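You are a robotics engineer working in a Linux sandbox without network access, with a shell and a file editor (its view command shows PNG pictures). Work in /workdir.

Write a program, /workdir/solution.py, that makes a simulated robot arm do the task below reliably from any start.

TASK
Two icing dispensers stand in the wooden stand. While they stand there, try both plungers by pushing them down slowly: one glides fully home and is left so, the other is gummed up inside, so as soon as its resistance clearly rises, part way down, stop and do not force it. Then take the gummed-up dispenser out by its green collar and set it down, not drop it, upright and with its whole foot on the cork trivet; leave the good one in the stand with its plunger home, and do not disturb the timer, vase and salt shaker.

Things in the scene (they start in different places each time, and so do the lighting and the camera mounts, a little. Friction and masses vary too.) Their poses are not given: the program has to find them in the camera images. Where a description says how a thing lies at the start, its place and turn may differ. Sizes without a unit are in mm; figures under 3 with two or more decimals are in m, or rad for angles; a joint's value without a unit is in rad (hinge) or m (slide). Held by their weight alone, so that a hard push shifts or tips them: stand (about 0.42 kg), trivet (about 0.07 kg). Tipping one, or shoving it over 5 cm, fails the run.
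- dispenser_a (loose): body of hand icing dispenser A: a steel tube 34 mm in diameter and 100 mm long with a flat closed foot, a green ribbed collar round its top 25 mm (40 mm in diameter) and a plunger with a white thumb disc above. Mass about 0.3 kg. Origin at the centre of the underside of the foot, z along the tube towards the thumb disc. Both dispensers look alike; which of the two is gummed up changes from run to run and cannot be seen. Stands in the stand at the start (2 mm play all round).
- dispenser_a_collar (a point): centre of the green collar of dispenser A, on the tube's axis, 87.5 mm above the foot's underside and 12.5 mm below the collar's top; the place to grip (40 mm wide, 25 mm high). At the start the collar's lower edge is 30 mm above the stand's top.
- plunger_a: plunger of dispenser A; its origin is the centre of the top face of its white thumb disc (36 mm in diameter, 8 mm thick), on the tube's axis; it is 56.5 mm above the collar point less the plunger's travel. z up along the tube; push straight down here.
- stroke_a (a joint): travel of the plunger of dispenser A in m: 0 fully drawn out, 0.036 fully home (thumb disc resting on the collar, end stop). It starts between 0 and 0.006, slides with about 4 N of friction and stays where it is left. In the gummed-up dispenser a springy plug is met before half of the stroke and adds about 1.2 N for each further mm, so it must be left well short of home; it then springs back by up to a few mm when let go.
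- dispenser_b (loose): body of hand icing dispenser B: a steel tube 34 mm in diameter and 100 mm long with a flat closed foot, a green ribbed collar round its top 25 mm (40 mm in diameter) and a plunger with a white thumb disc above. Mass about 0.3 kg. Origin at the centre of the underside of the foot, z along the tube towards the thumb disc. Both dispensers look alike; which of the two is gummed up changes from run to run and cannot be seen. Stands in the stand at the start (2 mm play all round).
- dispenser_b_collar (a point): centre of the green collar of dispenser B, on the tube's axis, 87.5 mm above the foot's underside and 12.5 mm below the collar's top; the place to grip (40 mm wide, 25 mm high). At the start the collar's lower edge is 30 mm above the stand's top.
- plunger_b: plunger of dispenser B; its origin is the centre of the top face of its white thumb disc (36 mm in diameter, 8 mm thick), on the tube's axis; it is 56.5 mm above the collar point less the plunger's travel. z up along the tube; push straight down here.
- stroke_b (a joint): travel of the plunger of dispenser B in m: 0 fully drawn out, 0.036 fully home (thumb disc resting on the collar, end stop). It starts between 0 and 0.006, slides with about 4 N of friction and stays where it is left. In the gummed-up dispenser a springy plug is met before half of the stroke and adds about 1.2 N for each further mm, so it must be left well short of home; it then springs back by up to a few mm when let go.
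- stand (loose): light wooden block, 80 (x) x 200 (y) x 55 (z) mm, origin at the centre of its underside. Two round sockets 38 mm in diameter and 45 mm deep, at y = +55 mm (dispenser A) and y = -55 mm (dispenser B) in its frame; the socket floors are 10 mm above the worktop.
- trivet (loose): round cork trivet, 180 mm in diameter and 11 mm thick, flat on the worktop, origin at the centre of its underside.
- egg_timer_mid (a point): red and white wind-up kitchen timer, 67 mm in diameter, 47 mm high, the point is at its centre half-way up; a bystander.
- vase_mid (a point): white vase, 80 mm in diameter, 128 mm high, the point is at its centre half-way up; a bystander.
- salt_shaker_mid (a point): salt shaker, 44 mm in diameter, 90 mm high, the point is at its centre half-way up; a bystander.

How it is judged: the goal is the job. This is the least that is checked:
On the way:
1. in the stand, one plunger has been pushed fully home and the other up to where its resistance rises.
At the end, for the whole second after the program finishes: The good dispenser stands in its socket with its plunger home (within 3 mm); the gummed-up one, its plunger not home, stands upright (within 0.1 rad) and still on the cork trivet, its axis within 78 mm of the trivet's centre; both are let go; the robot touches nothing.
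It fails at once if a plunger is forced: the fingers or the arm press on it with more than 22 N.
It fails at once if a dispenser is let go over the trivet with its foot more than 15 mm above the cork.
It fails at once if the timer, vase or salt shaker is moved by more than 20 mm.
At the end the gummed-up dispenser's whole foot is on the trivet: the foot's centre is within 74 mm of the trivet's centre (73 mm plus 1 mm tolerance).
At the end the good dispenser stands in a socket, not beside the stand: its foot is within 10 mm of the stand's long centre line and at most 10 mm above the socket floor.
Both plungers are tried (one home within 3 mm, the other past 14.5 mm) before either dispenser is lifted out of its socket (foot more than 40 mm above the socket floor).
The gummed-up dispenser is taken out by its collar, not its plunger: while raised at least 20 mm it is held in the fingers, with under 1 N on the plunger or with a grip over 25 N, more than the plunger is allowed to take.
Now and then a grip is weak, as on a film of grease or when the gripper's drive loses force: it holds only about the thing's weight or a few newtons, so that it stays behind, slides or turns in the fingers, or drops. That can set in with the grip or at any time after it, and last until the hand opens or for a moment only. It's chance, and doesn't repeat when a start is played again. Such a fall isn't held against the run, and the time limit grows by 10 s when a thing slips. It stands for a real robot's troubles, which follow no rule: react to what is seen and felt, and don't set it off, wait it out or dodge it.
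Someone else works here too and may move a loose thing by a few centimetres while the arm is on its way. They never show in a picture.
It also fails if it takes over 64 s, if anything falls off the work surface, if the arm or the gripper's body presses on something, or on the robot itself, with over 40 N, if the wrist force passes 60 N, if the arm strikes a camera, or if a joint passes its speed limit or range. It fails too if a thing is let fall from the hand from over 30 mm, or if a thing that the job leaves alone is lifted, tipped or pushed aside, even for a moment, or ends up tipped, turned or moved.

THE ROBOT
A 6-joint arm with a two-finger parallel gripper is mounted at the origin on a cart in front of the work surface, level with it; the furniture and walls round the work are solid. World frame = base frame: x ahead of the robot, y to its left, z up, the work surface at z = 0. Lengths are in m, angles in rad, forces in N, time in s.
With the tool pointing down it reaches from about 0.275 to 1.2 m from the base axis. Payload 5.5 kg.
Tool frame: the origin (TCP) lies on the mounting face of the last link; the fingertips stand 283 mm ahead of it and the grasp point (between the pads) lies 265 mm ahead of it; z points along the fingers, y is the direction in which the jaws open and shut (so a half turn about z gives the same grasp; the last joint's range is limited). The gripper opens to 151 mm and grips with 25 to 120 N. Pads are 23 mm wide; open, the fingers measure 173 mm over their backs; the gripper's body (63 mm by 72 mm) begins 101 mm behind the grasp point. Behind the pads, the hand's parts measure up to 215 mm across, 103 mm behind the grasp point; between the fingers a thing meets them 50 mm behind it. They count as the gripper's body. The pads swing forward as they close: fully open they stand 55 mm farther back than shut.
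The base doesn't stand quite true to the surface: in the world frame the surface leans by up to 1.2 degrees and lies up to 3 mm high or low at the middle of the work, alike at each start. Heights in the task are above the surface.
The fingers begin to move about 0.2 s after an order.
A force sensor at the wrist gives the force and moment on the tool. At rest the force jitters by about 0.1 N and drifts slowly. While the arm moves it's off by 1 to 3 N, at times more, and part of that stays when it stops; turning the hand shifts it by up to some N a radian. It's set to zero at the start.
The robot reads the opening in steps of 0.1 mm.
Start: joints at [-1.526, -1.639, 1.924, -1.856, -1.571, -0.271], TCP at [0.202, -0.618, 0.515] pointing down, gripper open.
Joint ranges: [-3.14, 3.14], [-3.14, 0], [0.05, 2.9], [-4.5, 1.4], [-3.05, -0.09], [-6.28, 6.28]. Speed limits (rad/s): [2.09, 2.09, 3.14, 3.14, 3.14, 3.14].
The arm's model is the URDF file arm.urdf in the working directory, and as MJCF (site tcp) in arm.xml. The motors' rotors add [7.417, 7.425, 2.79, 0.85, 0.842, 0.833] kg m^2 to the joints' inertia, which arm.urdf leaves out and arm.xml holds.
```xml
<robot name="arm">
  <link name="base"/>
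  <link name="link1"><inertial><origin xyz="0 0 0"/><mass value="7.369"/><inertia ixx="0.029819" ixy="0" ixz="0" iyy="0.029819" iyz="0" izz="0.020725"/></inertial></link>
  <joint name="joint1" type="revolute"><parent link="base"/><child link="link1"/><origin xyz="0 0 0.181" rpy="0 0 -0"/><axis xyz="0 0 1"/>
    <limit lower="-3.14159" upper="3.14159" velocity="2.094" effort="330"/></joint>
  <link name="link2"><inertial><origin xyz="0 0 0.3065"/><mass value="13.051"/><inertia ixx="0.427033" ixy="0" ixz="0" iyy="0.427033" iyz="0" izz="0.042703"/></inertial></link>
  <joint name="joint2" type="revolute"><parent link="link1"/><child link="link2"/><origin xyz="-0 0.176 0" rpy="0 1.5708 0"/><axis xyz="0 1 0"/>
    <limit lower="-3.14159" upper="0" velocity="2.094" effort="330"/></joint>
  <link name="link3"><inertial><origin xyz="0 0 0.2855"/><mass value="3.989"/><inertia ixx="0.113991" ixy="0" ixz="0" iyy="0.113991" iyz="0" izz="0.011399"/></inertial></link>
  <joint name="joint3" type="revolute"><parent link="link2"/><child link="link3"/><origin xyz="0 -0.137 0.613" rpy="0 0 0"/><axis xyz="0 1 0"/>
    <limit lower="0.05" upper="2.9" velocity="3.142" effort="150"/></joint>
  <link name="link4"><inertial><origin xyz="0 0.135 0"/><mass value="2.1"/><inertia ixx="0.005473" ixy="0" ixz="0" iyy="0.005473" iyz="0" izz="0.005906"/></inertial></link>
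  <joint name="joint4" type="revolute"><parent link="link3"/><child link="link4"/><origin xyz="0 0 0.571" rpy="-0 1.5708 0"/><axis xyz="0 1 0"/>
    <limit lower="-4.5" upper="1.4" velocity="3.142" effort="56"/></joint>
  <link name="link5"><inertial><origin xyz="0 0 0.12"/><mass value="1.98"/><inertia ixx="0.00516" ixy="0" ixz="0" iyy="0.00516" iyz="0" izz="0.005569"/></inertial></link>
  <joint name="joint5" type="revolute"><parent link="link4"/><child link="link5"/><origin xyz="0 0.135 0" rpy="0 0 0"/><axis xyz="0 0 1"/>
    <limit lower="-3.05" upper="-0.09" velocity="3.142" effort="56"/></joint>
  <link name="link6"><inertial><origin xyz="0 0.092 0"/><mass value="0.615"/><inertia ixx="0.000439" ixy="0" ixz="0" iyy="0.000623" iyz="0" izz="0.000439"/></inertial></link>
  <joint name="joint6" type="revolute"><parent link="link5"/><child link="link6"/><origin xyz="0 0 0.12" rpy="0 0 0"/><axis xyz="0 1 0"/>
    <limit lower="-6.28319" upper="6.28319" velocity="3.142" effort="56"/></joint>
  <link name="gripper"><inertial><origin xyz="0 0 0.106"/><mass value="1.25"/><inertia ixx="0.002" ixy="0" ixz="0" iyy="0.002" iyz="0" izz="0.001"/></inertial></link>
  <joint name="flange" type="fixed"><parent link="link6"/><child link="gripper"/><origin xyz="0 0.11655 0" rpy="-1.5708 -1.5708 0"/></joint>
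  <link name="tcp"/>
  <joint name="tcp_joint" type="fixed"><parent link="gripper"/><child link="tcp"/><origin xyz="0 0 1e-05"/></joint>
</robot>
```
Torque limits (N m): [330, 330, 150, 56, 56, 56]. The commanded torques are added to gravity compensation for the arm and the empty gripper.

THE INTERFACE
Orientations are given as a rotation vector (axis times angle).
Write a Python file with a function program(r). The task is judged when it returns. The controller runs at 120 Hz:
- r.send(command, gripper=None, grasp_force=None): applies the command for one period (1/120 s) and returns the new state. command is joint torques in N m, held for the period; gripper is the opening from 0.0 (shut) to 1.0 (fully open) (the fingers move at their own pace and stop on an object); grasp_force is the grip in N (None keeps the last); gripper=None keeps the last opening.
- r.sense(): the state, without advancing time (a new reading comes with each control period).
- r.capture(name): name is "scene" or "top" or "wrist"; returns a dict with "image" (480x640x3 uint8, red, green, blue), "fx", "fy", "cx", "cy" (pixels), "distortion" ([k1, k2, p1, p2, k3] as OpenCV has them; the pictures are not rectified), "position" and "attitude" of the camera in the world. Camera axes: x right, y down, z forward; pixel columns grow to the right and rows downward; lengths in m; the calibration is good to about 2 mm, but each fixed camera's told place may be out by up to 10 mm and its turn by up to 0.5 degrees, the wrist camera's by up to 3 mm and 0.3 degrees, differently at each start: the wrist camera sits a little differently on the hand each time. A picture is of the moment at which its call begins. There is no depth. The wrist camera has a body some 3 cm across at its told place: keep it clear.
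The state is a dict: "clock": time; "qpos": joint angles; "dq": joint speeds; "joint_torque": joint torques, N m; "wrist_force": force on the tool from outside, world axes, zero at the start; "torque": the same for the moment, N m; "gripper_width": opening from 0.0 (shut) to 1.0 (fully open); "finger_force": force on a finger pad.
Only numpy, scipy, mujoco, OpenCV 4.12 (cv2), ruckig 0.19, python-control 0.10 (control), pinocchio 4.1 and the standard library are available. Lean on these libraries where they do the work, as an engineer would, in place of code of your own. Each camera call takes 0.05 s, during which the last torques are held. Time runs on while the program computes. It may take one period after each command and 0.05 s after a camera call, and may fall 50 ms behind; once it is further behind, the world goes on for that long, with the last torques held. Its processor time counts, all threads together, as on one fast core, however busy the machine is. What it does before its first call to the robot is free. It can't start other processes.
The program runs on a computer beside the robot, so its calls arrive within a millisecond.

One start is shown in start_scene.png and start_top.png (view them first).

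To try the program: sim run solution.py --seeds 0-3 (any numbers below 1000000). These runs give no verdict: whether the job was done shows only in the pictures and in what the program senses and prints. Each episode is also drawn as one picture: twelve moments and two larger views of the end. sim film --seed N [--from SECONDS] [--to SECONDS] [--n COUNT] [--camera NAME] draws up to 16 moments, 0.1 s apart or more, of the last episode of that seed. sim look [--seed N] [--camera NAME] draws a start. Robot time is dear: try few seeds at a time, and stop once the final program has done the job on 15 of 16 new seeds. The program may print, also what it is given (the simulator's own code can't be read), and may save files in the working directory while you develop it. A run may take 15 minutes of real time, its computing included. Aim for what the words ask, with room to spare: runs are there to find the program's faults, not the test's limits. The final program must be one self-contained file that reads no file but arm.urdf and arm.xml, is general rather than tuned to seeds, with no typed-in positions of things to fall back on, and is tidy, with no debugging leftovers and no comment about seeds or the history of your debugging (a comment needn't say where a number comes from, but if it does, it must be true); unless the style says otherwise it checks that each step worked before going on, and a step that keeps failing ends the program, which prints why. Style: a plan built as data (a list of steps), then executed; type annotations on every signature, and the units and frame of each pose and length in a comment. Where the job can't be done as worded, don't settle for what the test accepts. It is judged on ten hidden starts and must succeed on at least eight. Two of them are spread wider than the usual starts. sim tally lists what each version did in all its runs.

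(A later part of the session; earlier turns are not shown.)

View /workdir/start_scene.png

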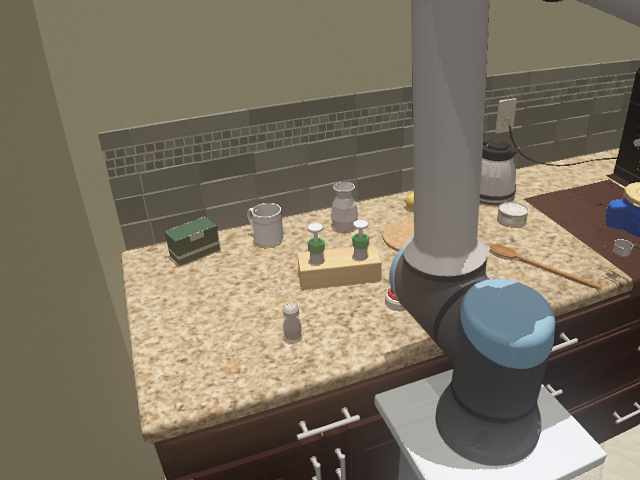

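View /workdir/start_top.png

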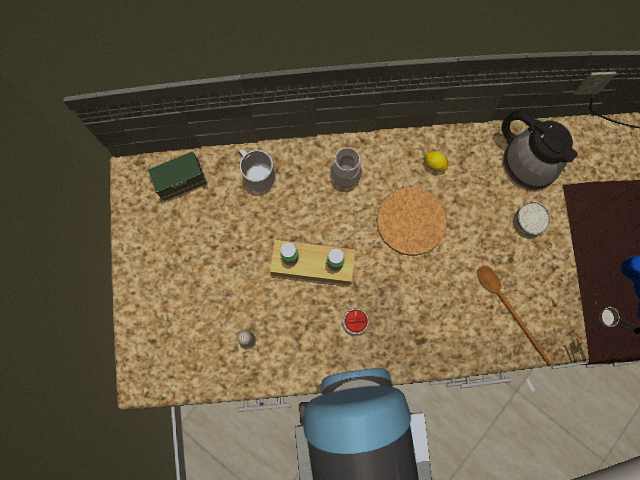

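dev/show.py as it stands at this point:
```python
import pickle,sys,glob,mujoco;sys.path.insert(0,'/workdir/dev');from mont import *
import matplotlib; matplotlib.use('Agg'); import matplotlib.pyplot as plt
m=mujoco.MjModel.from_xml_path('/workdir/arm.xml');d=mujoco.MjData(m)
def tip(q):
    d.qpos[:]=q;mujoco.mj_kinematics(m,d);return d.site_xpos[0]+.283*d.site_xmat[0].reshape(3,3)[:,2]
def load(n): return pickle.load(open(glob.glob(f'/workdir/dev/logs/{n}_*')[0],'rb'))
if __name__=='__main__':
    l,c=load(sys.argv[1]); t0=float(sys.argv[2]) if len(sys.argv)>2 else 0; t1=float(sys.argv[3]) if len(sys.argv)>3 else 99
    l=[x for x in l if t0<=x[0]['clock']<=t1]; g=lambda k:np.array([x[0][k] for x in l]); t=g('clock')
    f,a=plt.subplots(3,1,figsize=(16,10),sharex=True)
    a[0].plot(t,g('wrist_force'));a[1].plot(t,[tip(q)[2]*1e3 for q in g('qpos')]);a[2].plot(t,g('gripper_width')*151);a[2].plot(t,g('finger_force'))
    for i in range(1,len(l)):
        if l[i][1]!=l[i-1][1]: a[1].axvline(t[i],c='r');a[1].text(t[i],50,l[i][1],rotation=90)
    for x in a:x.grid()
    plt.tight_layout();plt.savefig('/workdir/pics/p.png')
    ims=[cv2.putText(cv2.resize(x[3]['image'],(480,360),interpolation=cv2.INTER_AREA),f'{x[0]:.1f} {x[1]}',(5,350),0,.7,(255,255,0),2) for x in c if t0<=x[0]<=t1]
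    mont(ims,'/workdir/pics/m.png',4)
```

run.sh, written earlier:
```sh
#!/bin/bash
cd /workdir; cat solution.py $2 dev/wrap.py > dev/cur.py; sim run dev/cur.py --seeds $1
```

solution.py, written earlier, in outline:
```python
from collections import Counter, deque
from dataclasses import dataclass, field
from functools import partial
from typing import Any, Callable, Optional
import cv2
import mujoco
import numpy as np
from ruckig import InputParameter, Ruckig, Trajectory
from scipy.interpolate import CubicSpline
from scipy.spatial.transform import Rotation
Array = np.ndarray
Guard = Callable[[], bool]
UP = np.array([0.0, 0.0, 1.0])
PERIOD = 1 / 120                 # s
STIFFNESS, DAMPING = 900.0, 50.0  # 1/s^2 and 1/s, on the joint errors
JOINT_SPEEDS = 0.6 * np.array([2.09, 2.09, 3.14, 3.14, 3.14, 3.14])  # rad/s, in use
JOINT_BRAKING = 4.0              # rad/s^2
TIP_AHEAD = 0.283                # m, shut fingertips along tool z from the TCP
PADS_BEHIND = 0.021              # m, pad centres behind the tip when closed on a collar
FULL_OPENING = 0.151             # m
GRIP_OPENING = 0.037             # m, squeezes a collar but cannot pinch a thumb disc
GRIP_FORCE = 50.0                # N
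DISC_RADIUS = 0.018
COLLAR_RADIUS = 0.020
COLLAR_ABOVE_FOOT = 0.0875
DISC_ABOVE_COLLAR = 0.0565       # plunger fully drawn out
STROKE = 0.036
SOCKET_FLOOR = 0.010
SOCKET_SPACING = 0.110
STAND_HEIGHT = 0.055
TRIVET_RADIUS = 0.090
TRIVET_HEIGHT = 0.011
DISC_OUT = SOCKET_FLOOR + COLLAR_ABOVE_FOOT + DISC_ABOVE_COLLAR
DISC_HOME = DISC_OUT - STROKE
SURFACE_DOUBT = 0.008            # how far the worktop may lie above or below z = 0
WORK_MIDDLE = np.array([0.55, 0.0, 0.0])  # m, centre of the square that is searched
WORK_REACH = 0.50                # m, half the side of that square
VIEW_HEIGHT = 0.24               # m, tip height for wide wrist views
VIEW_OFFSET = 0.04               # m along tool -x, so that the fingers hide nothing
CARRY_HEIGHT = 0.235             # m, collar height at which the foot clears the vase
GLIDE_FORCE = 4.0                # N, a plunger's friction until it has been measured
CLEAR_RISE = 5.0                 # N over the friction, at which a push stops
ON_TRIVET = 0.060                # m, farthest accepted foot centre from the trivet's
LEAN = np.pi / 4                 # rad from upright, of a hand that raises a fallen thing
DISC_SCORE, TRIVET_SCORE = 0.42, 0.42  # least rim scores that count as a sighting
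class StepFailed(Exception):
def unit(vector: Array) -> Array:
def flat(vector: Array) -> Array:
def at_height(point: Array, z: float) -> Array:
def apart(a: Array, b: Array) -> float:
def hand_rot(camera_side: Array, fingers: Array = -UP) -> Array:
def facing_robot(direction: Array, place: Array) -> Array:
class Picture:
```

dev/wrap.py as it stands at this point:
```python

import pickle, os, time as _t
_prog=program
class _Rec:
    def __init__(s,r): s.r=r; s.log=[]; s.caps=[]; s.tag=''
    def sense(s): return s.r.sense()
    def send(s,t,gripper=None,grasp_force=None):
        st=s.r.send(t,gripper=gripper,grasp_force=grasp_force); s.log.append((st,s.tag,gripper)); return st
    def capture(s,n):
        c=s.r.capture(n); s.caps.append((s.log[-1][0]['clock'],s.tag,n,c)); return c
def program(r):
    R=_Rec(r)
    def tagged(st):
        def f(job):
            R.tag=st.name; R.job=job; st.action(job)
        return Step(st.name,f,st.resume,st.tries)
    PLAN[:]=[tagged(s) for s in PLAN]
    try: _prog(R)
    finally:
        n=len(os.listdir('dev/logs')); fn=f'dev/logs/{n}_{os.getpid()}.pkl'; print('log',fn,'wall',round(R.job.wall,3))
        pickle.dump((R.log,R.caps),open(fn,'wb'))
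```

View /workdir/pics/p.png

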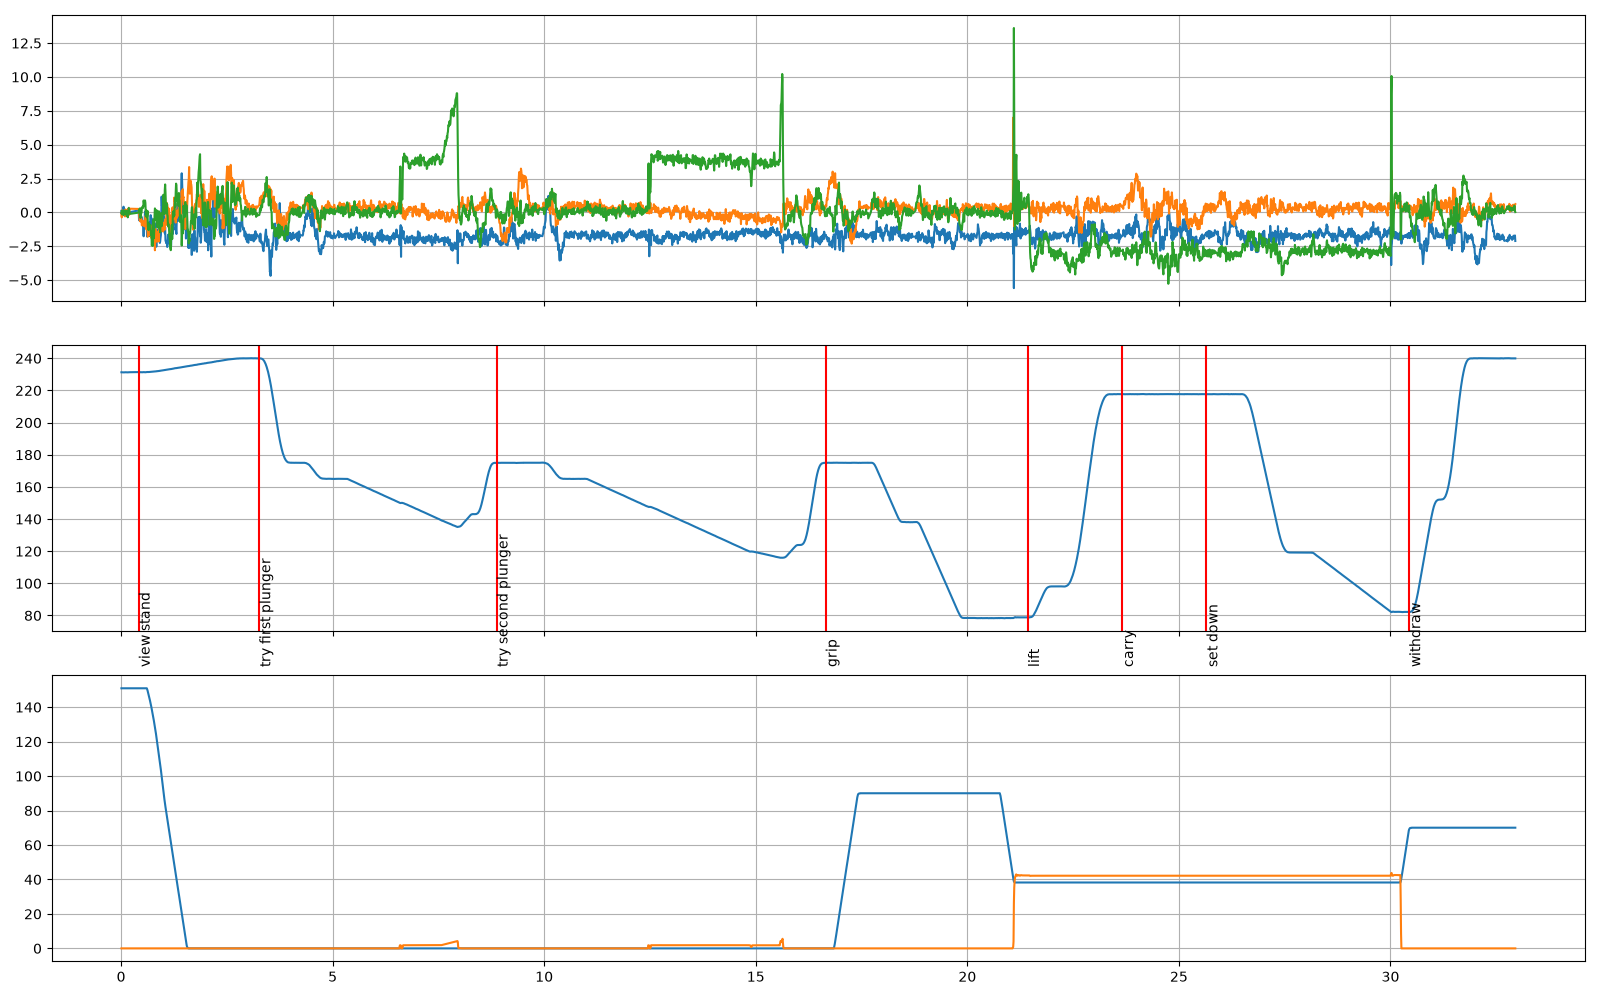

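```bash
cd /workdir; sed -i "s/n=len(os.listdir('dev\/logs')); fn=f'dev\/logs\/{n}_{os.getpid()}.pkl'/fn=f'dev\/logs\/{os.getpid()}_.pkl'/" dev/wrap.py; dev/run.sh 3-8
```

View /workdir/pics/film_5_0.png

```text
seed 3: ran (34.61 s, 0.69 s of it while the program computed)
  peaks (forces smoothed over 0.04 s; joint_speed as a share of its limit): {'wrist_N': 8.41, 'joint_speed': 0.6}; upsets: ['trivet was moved 25 mm at 1.6 s']
  printed:
    plunger travels: 33.0 mm and 14.9 mm, the second stopping 16.2 mm higher
    the gummed-up dispenser stands 3 mm from the trivet's centre
    done
    log dev/logs/1360_.pkl wall 0.89
seed 4: ran (35.05 s, 0.54 s of it while the program computed)
  peaks (forces smoothed over 0.04 s; joint_speed as a share of its limit): {'wrist_N': 8.62, 'joint_speed': 0.6}
  printed:
    plunger travels: 32.9 mm and 15.5 mm, the second stopping 18.8 mm higher
    the gummed-up dispenser stands 2 mm from the trivet's centre
    done
    log dev/logs/1361_.pkl wall 0.87
seed 5: ran (35.02 s, 0.3 s of it while the program computed)
  peaks (forces smoothed over 0.04 s; joint_speed as a share of its limit): {'wrist_N': 8.53, 'joint_speed': 0.6}
  printed:
    plunger travels: 34.5 mm and 13.2 mm, the second stopping 16.3 mm higher
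    the gummed-up dispenser stands 1 mm from the trivet's centre
    done
    log dev/logs/1358_.pkl wall 0.89
seed 6: ran (34.94 s, 0.34 s of it while the program computed)
  peaks (forces smoothed over 0.04 s; joint_speed as a share of its limit): {'wrist_N': 8.66, 'joint_speed': 0.6}
  printed:
    plunger travels: 35.2 mm and 15.3 mm, the second stopping 16.4 mm higher
    the gummed-up dispenser stands 0 mm from the trivet's centre
    done
    log dev/logs/1359_.pkl wall 0.89
seed 7: ran (33.56 s, 0.13 s of it while the program computed)
  peaks (forces smoothed over 0.04 s; joint_speed as a share of its limit): {'wrist_N': 8.25, 'joint_speed': 0.6}
  printed:
    plunger travels: 33.1 mm and 15.1 mm, the second stopping 16.7 mm higher
    the gummed-up dispenser stands 3 mm from the trivet's centre
    done
    log dev/logs/1396_.pkl wall 0.89
seed 8: ran (35.34 s, 0.27 s of it while the program computed)
  peaks (forces smoothed over 0.04 s; joint_speed as a share of its limit): {'wrist_N': 8.41, 'joint_speed': 0.6}; upsets: ['trivet was moved 16 mm at 27.3 s']
  printed:
    plunger travels: 34.8 mm and 16.0 mm, the second stopping 19.0 mm higher
    the gummed-up dispenser stands 2 mm from the trivet's centre
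    done
    log dev/logs/1399_.pkl wall 0.9
seed 3 drawn, picture: /workdir/pics/film_11_3.png
seed 4 drawn, picture: /workdir/pics/film_11_4.png
seed 5 drawn, picture: /workdir/pics/film_11_5.png
seed 6 drawn, picture: /workdir/pics/film_11_6.png
seed 7 drawn, picture: /workdir/pics/film_11_7.png
seed 8 drawn, picture: /workdir/pics/film_11_8.png
6 run
```

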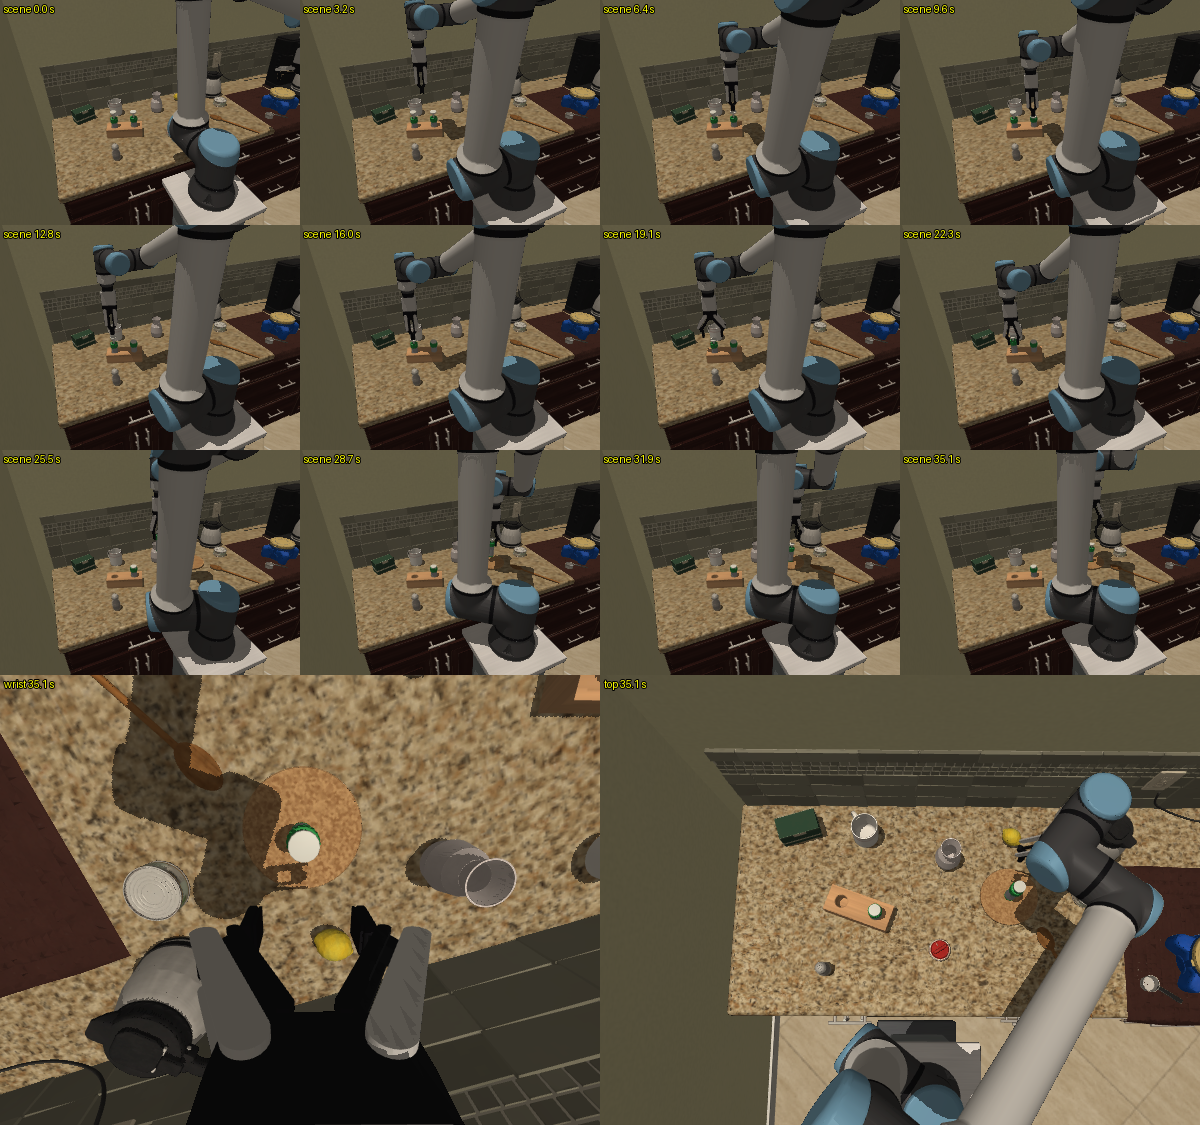

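```bash
cd /workdir; python3 - <<'E'
s=open('dev/wrap.py').read()
s=s.replace("        st=s.r.send(t,","        if 'inject' in globals(): gripper=inject(s,gripper)\n        st=s.r.send(t,")
open('dev/wrap.py','w').write(s)
E
cat > dev/inj_drop.py <<'E'

_I={}
def inject(R,g):
    if R.tag=='carry' and 't' not in _I: _I['t']=R.log[-1][0]['clock']
    if 't' in _I and 0.25<R.log[-1][0]['clock']-_I['t']<0.55: return 0.043/0.151
    return g
E
dev/run.sh 4-5 dev/inj_drop.py
```

```text
seed 4: ran (50.02 s, 0.31 s of it while the program computed)
  peaks (forces smoothed over 0.04 s; joint_speed as a share of its limit): {'wrist_N': 8.61, 'joint_speed': 0.6}
  printed:
    plunger travels: 32.9 mm and 15.5 mm, the second stopping 18.8 mm higher
    25.1 s, carry: the dispenser slipped out of the fingers
    dispenser found lying, collar at [0.553 0.018 0.029]
    the gummed-up dispenser stands 10 mm from the trivet's centre
    done
    log dev/logs/1482_.pkl wall 0.87
seed 5: ran (52.68 s, 0.5 s of it while the program computed)
  peaks (forces smoothed over 0.04 s; joint_speed as a share of its limit): {'wrist_N': 9.83, 'joint_speed': 0.6}
  printed:
    plunger travels: 34.5 mm and 13.2 mm, the second stopping 16.3 mm higher
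    22.0 s, grip: the fingers have no firm hold on the collar
    dispenser found lying, collar at [0.662 0.236 0.035]
    30.5 s, grip: the fingers met something on the way down
    dispenser found lying, collar at [0.662 0.236 0.037]
    40.7 s, grip: the fingers met something on the way down
    dispenser found lying, collar at [0.662 0.236 0.035]
    51.0 s, grip: the fingers met something on the way down
    giving up: 'grip' keeps failing
    log dev/logs/1483_.pkl wall 0.89
seed 4 drawn, picture: /workdir/pics/film_13_4.png
seed 5 drawn, picture: /workdir/pics/film_13_5.png
2 run
```

```bash
cd /workdir; python3 dev/show.py 1482 23; cp pics/m.png pics/m2.png; python3 dev/show.py 1483 18 34; python3 -c "
import sys;sys.path.insert(0,'dev');from show import *
l,c=load(1483)
for x,_,g in l:
  if 21.5<x['clock']<22.1: print(round(x['clock'],3),round(x['gripper_width']*151,2),round(x['finger_force'],2),np.round(x['wrist_force'],1))
" | awk 'NR%3==0'
```

View /workdir/pics/m.png

View /workdir/pics/p.png

View /workdir/pics/m2.png

```text
21.525 38.78 26.9 [ 1.  -1.9 -1.4]
21.55 39.05 21.15 [ 1.4 -1.2  0.4]
21.575 39.05 19.14 [ 1.3 -1.3  0. ]
21.6 39.05 18.44 [ 1.4 -1.5  0.1]
21.625 39.18 18.19 [ 1.3 -1.3 -0.5]
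21.65 39.18 17.83 [ 1.2 -1.1  0.3]
21.675 39.18 17.85 [ 1.5 -1.3  0. ]
21.7 39.18 17.83 [ 1.3 -1.4 -0.4]
21.725 39.18 17.81 [ 1.2 -1.6 -0.1]
21.75 39.18 17.89 [ 1.5 -1.6  0.3]
21.775 39.18 17.79 [ 1.1 -1.5 -0.7]
21.8 40.66 0.0 [ 1.4 -1.3  0. ]
21.825 44.14 0.0 [ 1.4 -1.2 -0.1]
21.85 48.17 0.0 [ 1.  -0.6  0.3]
21.875 52.2 0.0 [ 1.1 -0.8  0.1]
21.9 56.09 0.0 [ 1.2 -1.1  0.3]
21.925 60.11 0.0 [ 1.3 -0.9  0. ]
21.95 64.14 0.0 [ 1.2 -0.8  0.4]
21.975 68.16 0.0 [ 1.  -1.   0.2]
22.0 69.64 0.0 [ 0.9 -1.1 -0.3]
22.025 69.91 0.0 [ 1.  -0.9 -0.6]
22.05 70.04 0.0 [ 1.3 -1.2 -0.9]
22.075 70.04 0.0 [ 1.5 -0.7 -1.7]
```

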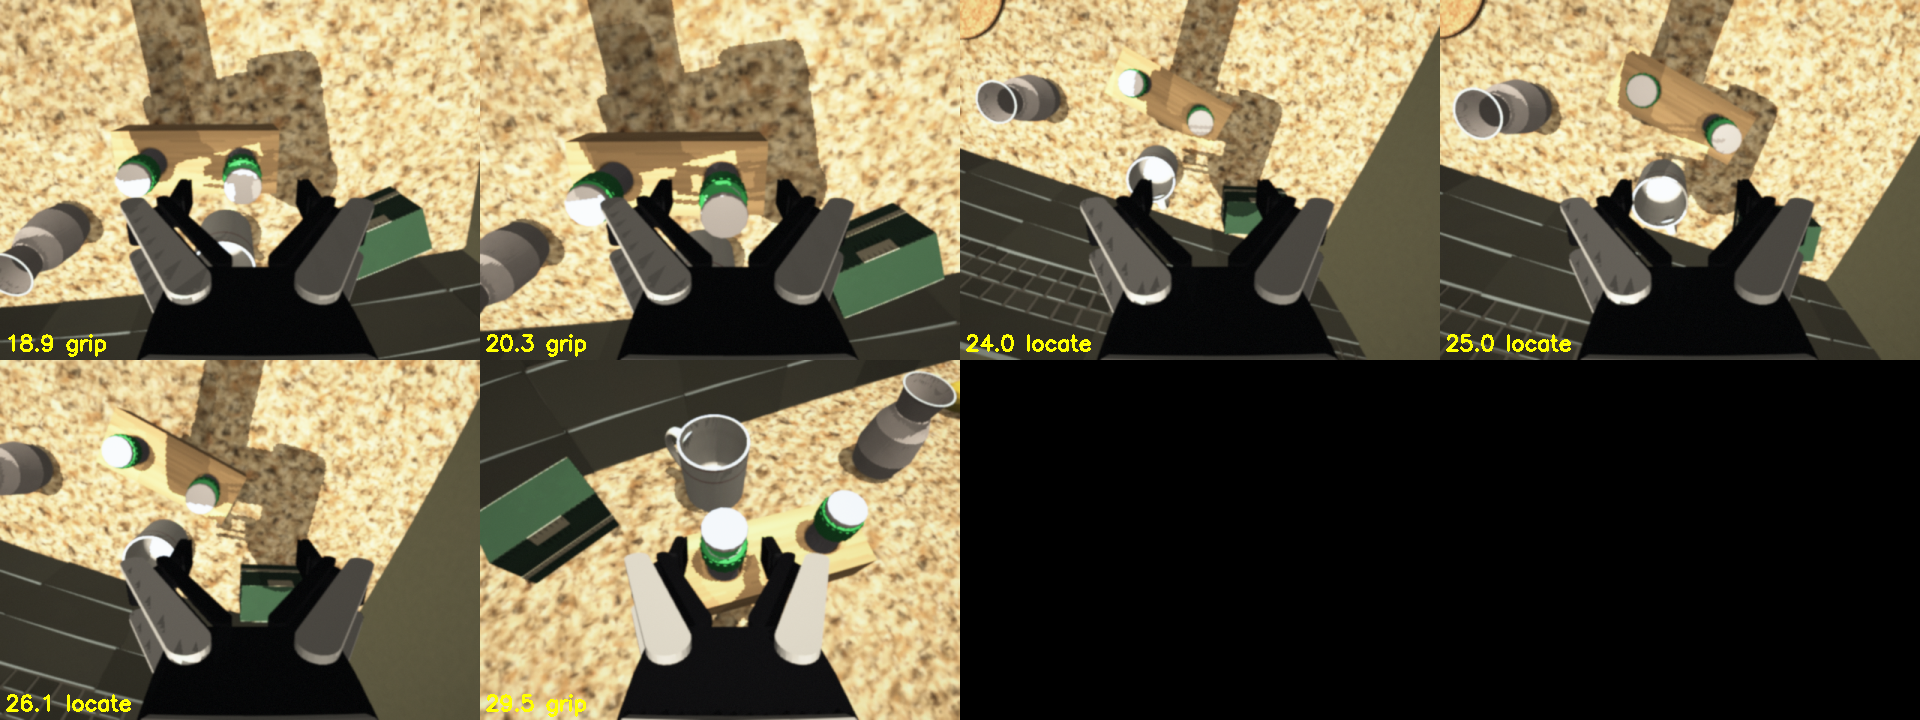

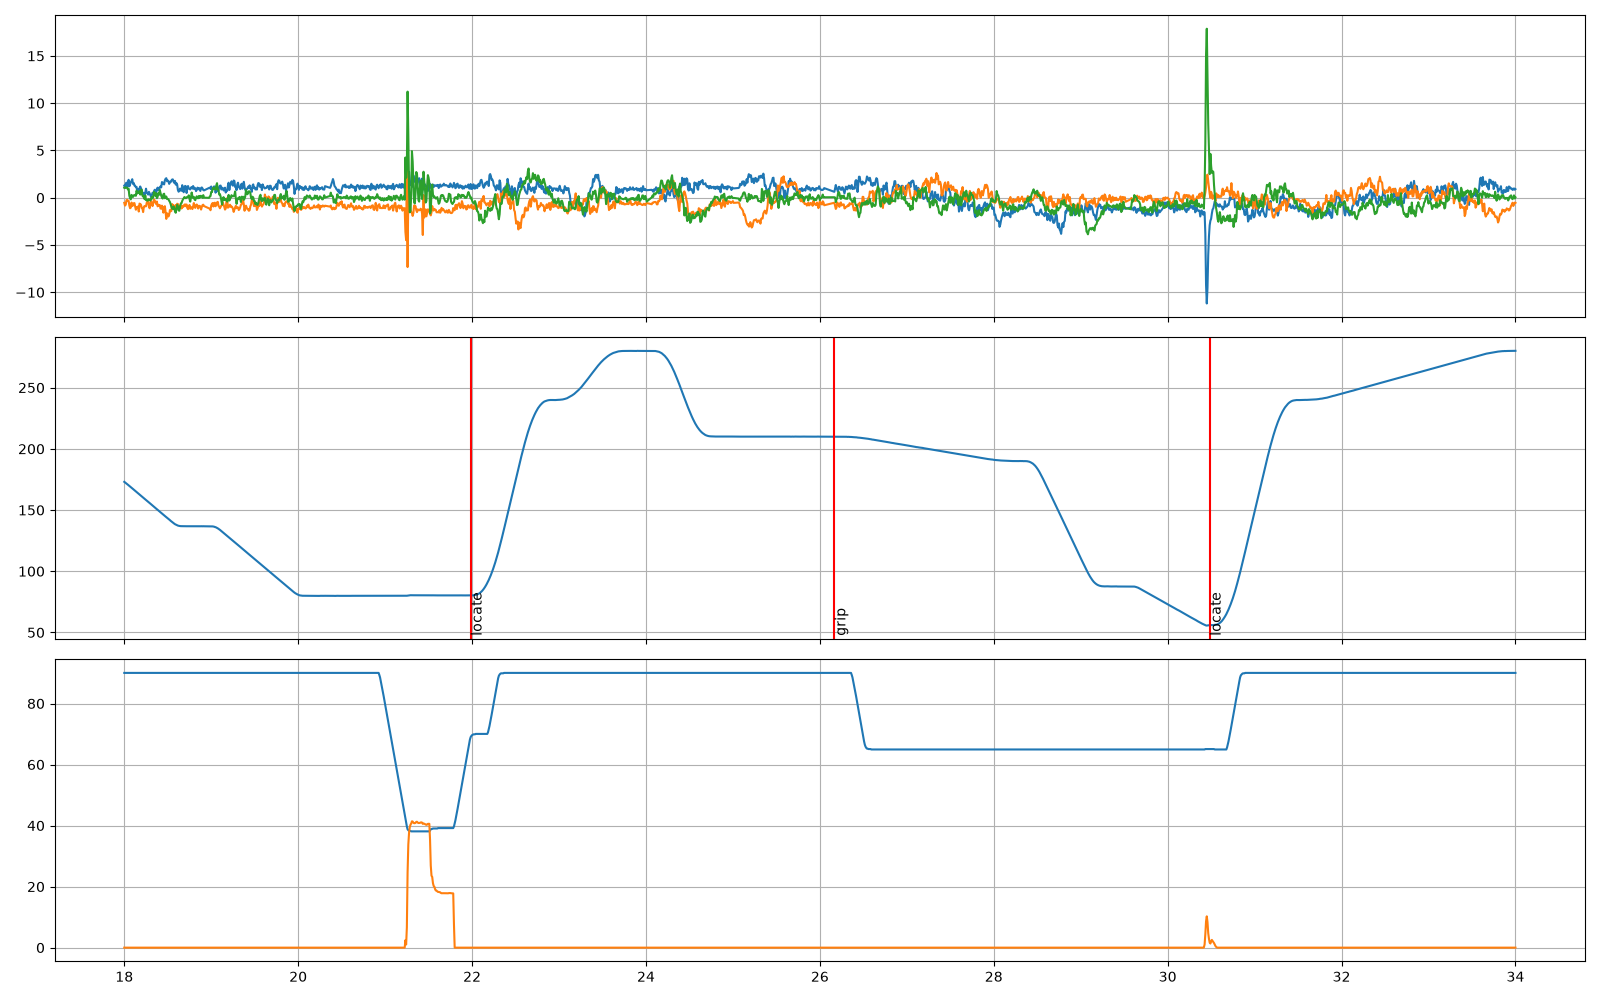

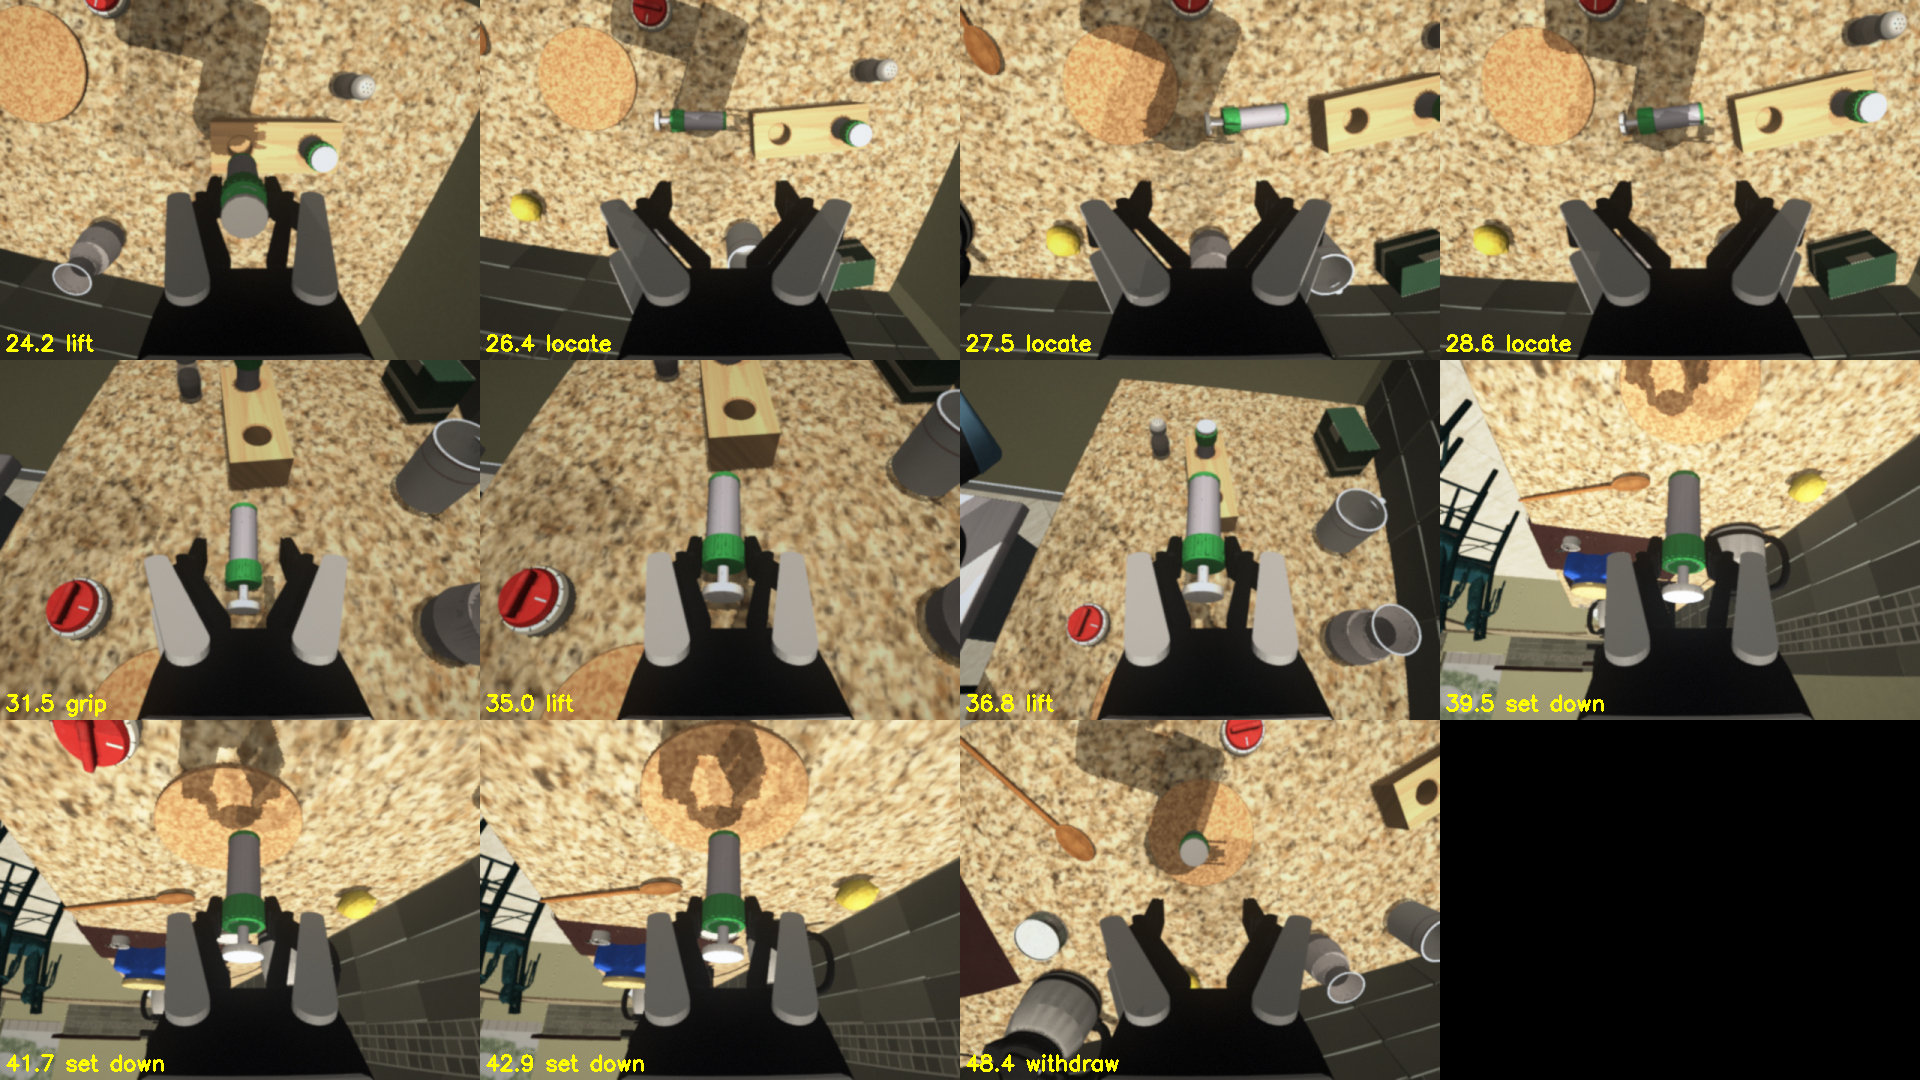

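```bash
cd /workdir; cat > dev/a5.py <<'E'
import sys;sys.path[:0]=['dev','.'];from show import *
from solution import *
ims=[]
for n,ts in((1482,(0,26.4,31.5)),(1483,(0,24,26.1)),('0',(0,3.2,17.7)),('1',(0,3.2,17.7))):
    l,c=load(n)
    for t in ts:
        x=min(c,key=lambda x:abs(x[0]-t)); im=x[3]['image']
        if t==0: im=PlanView(Picture(x[3]),WORK_MIDDLE,.64,.002).image[80:560,:640].copy(); im[:,int((find_wall(Picture(x[3]))-.55+.64)/.002)]=(0,0,255)
        h=cv2.cvtColor(im,cv2.COLOR_RGB2HSV); o=im.copy()
        o[cv2.inRange(h,(42,100,25),(85,255,255))>0]=(255,0,0); o[cv2.inRange(h,(42,120,40),(85,255,255))>0]=(255,0,255); ims.append(o)
mont(ims,'pics/m.png',3)
E
python3 dev/a5.py
```

View /workdir/pics/m.png

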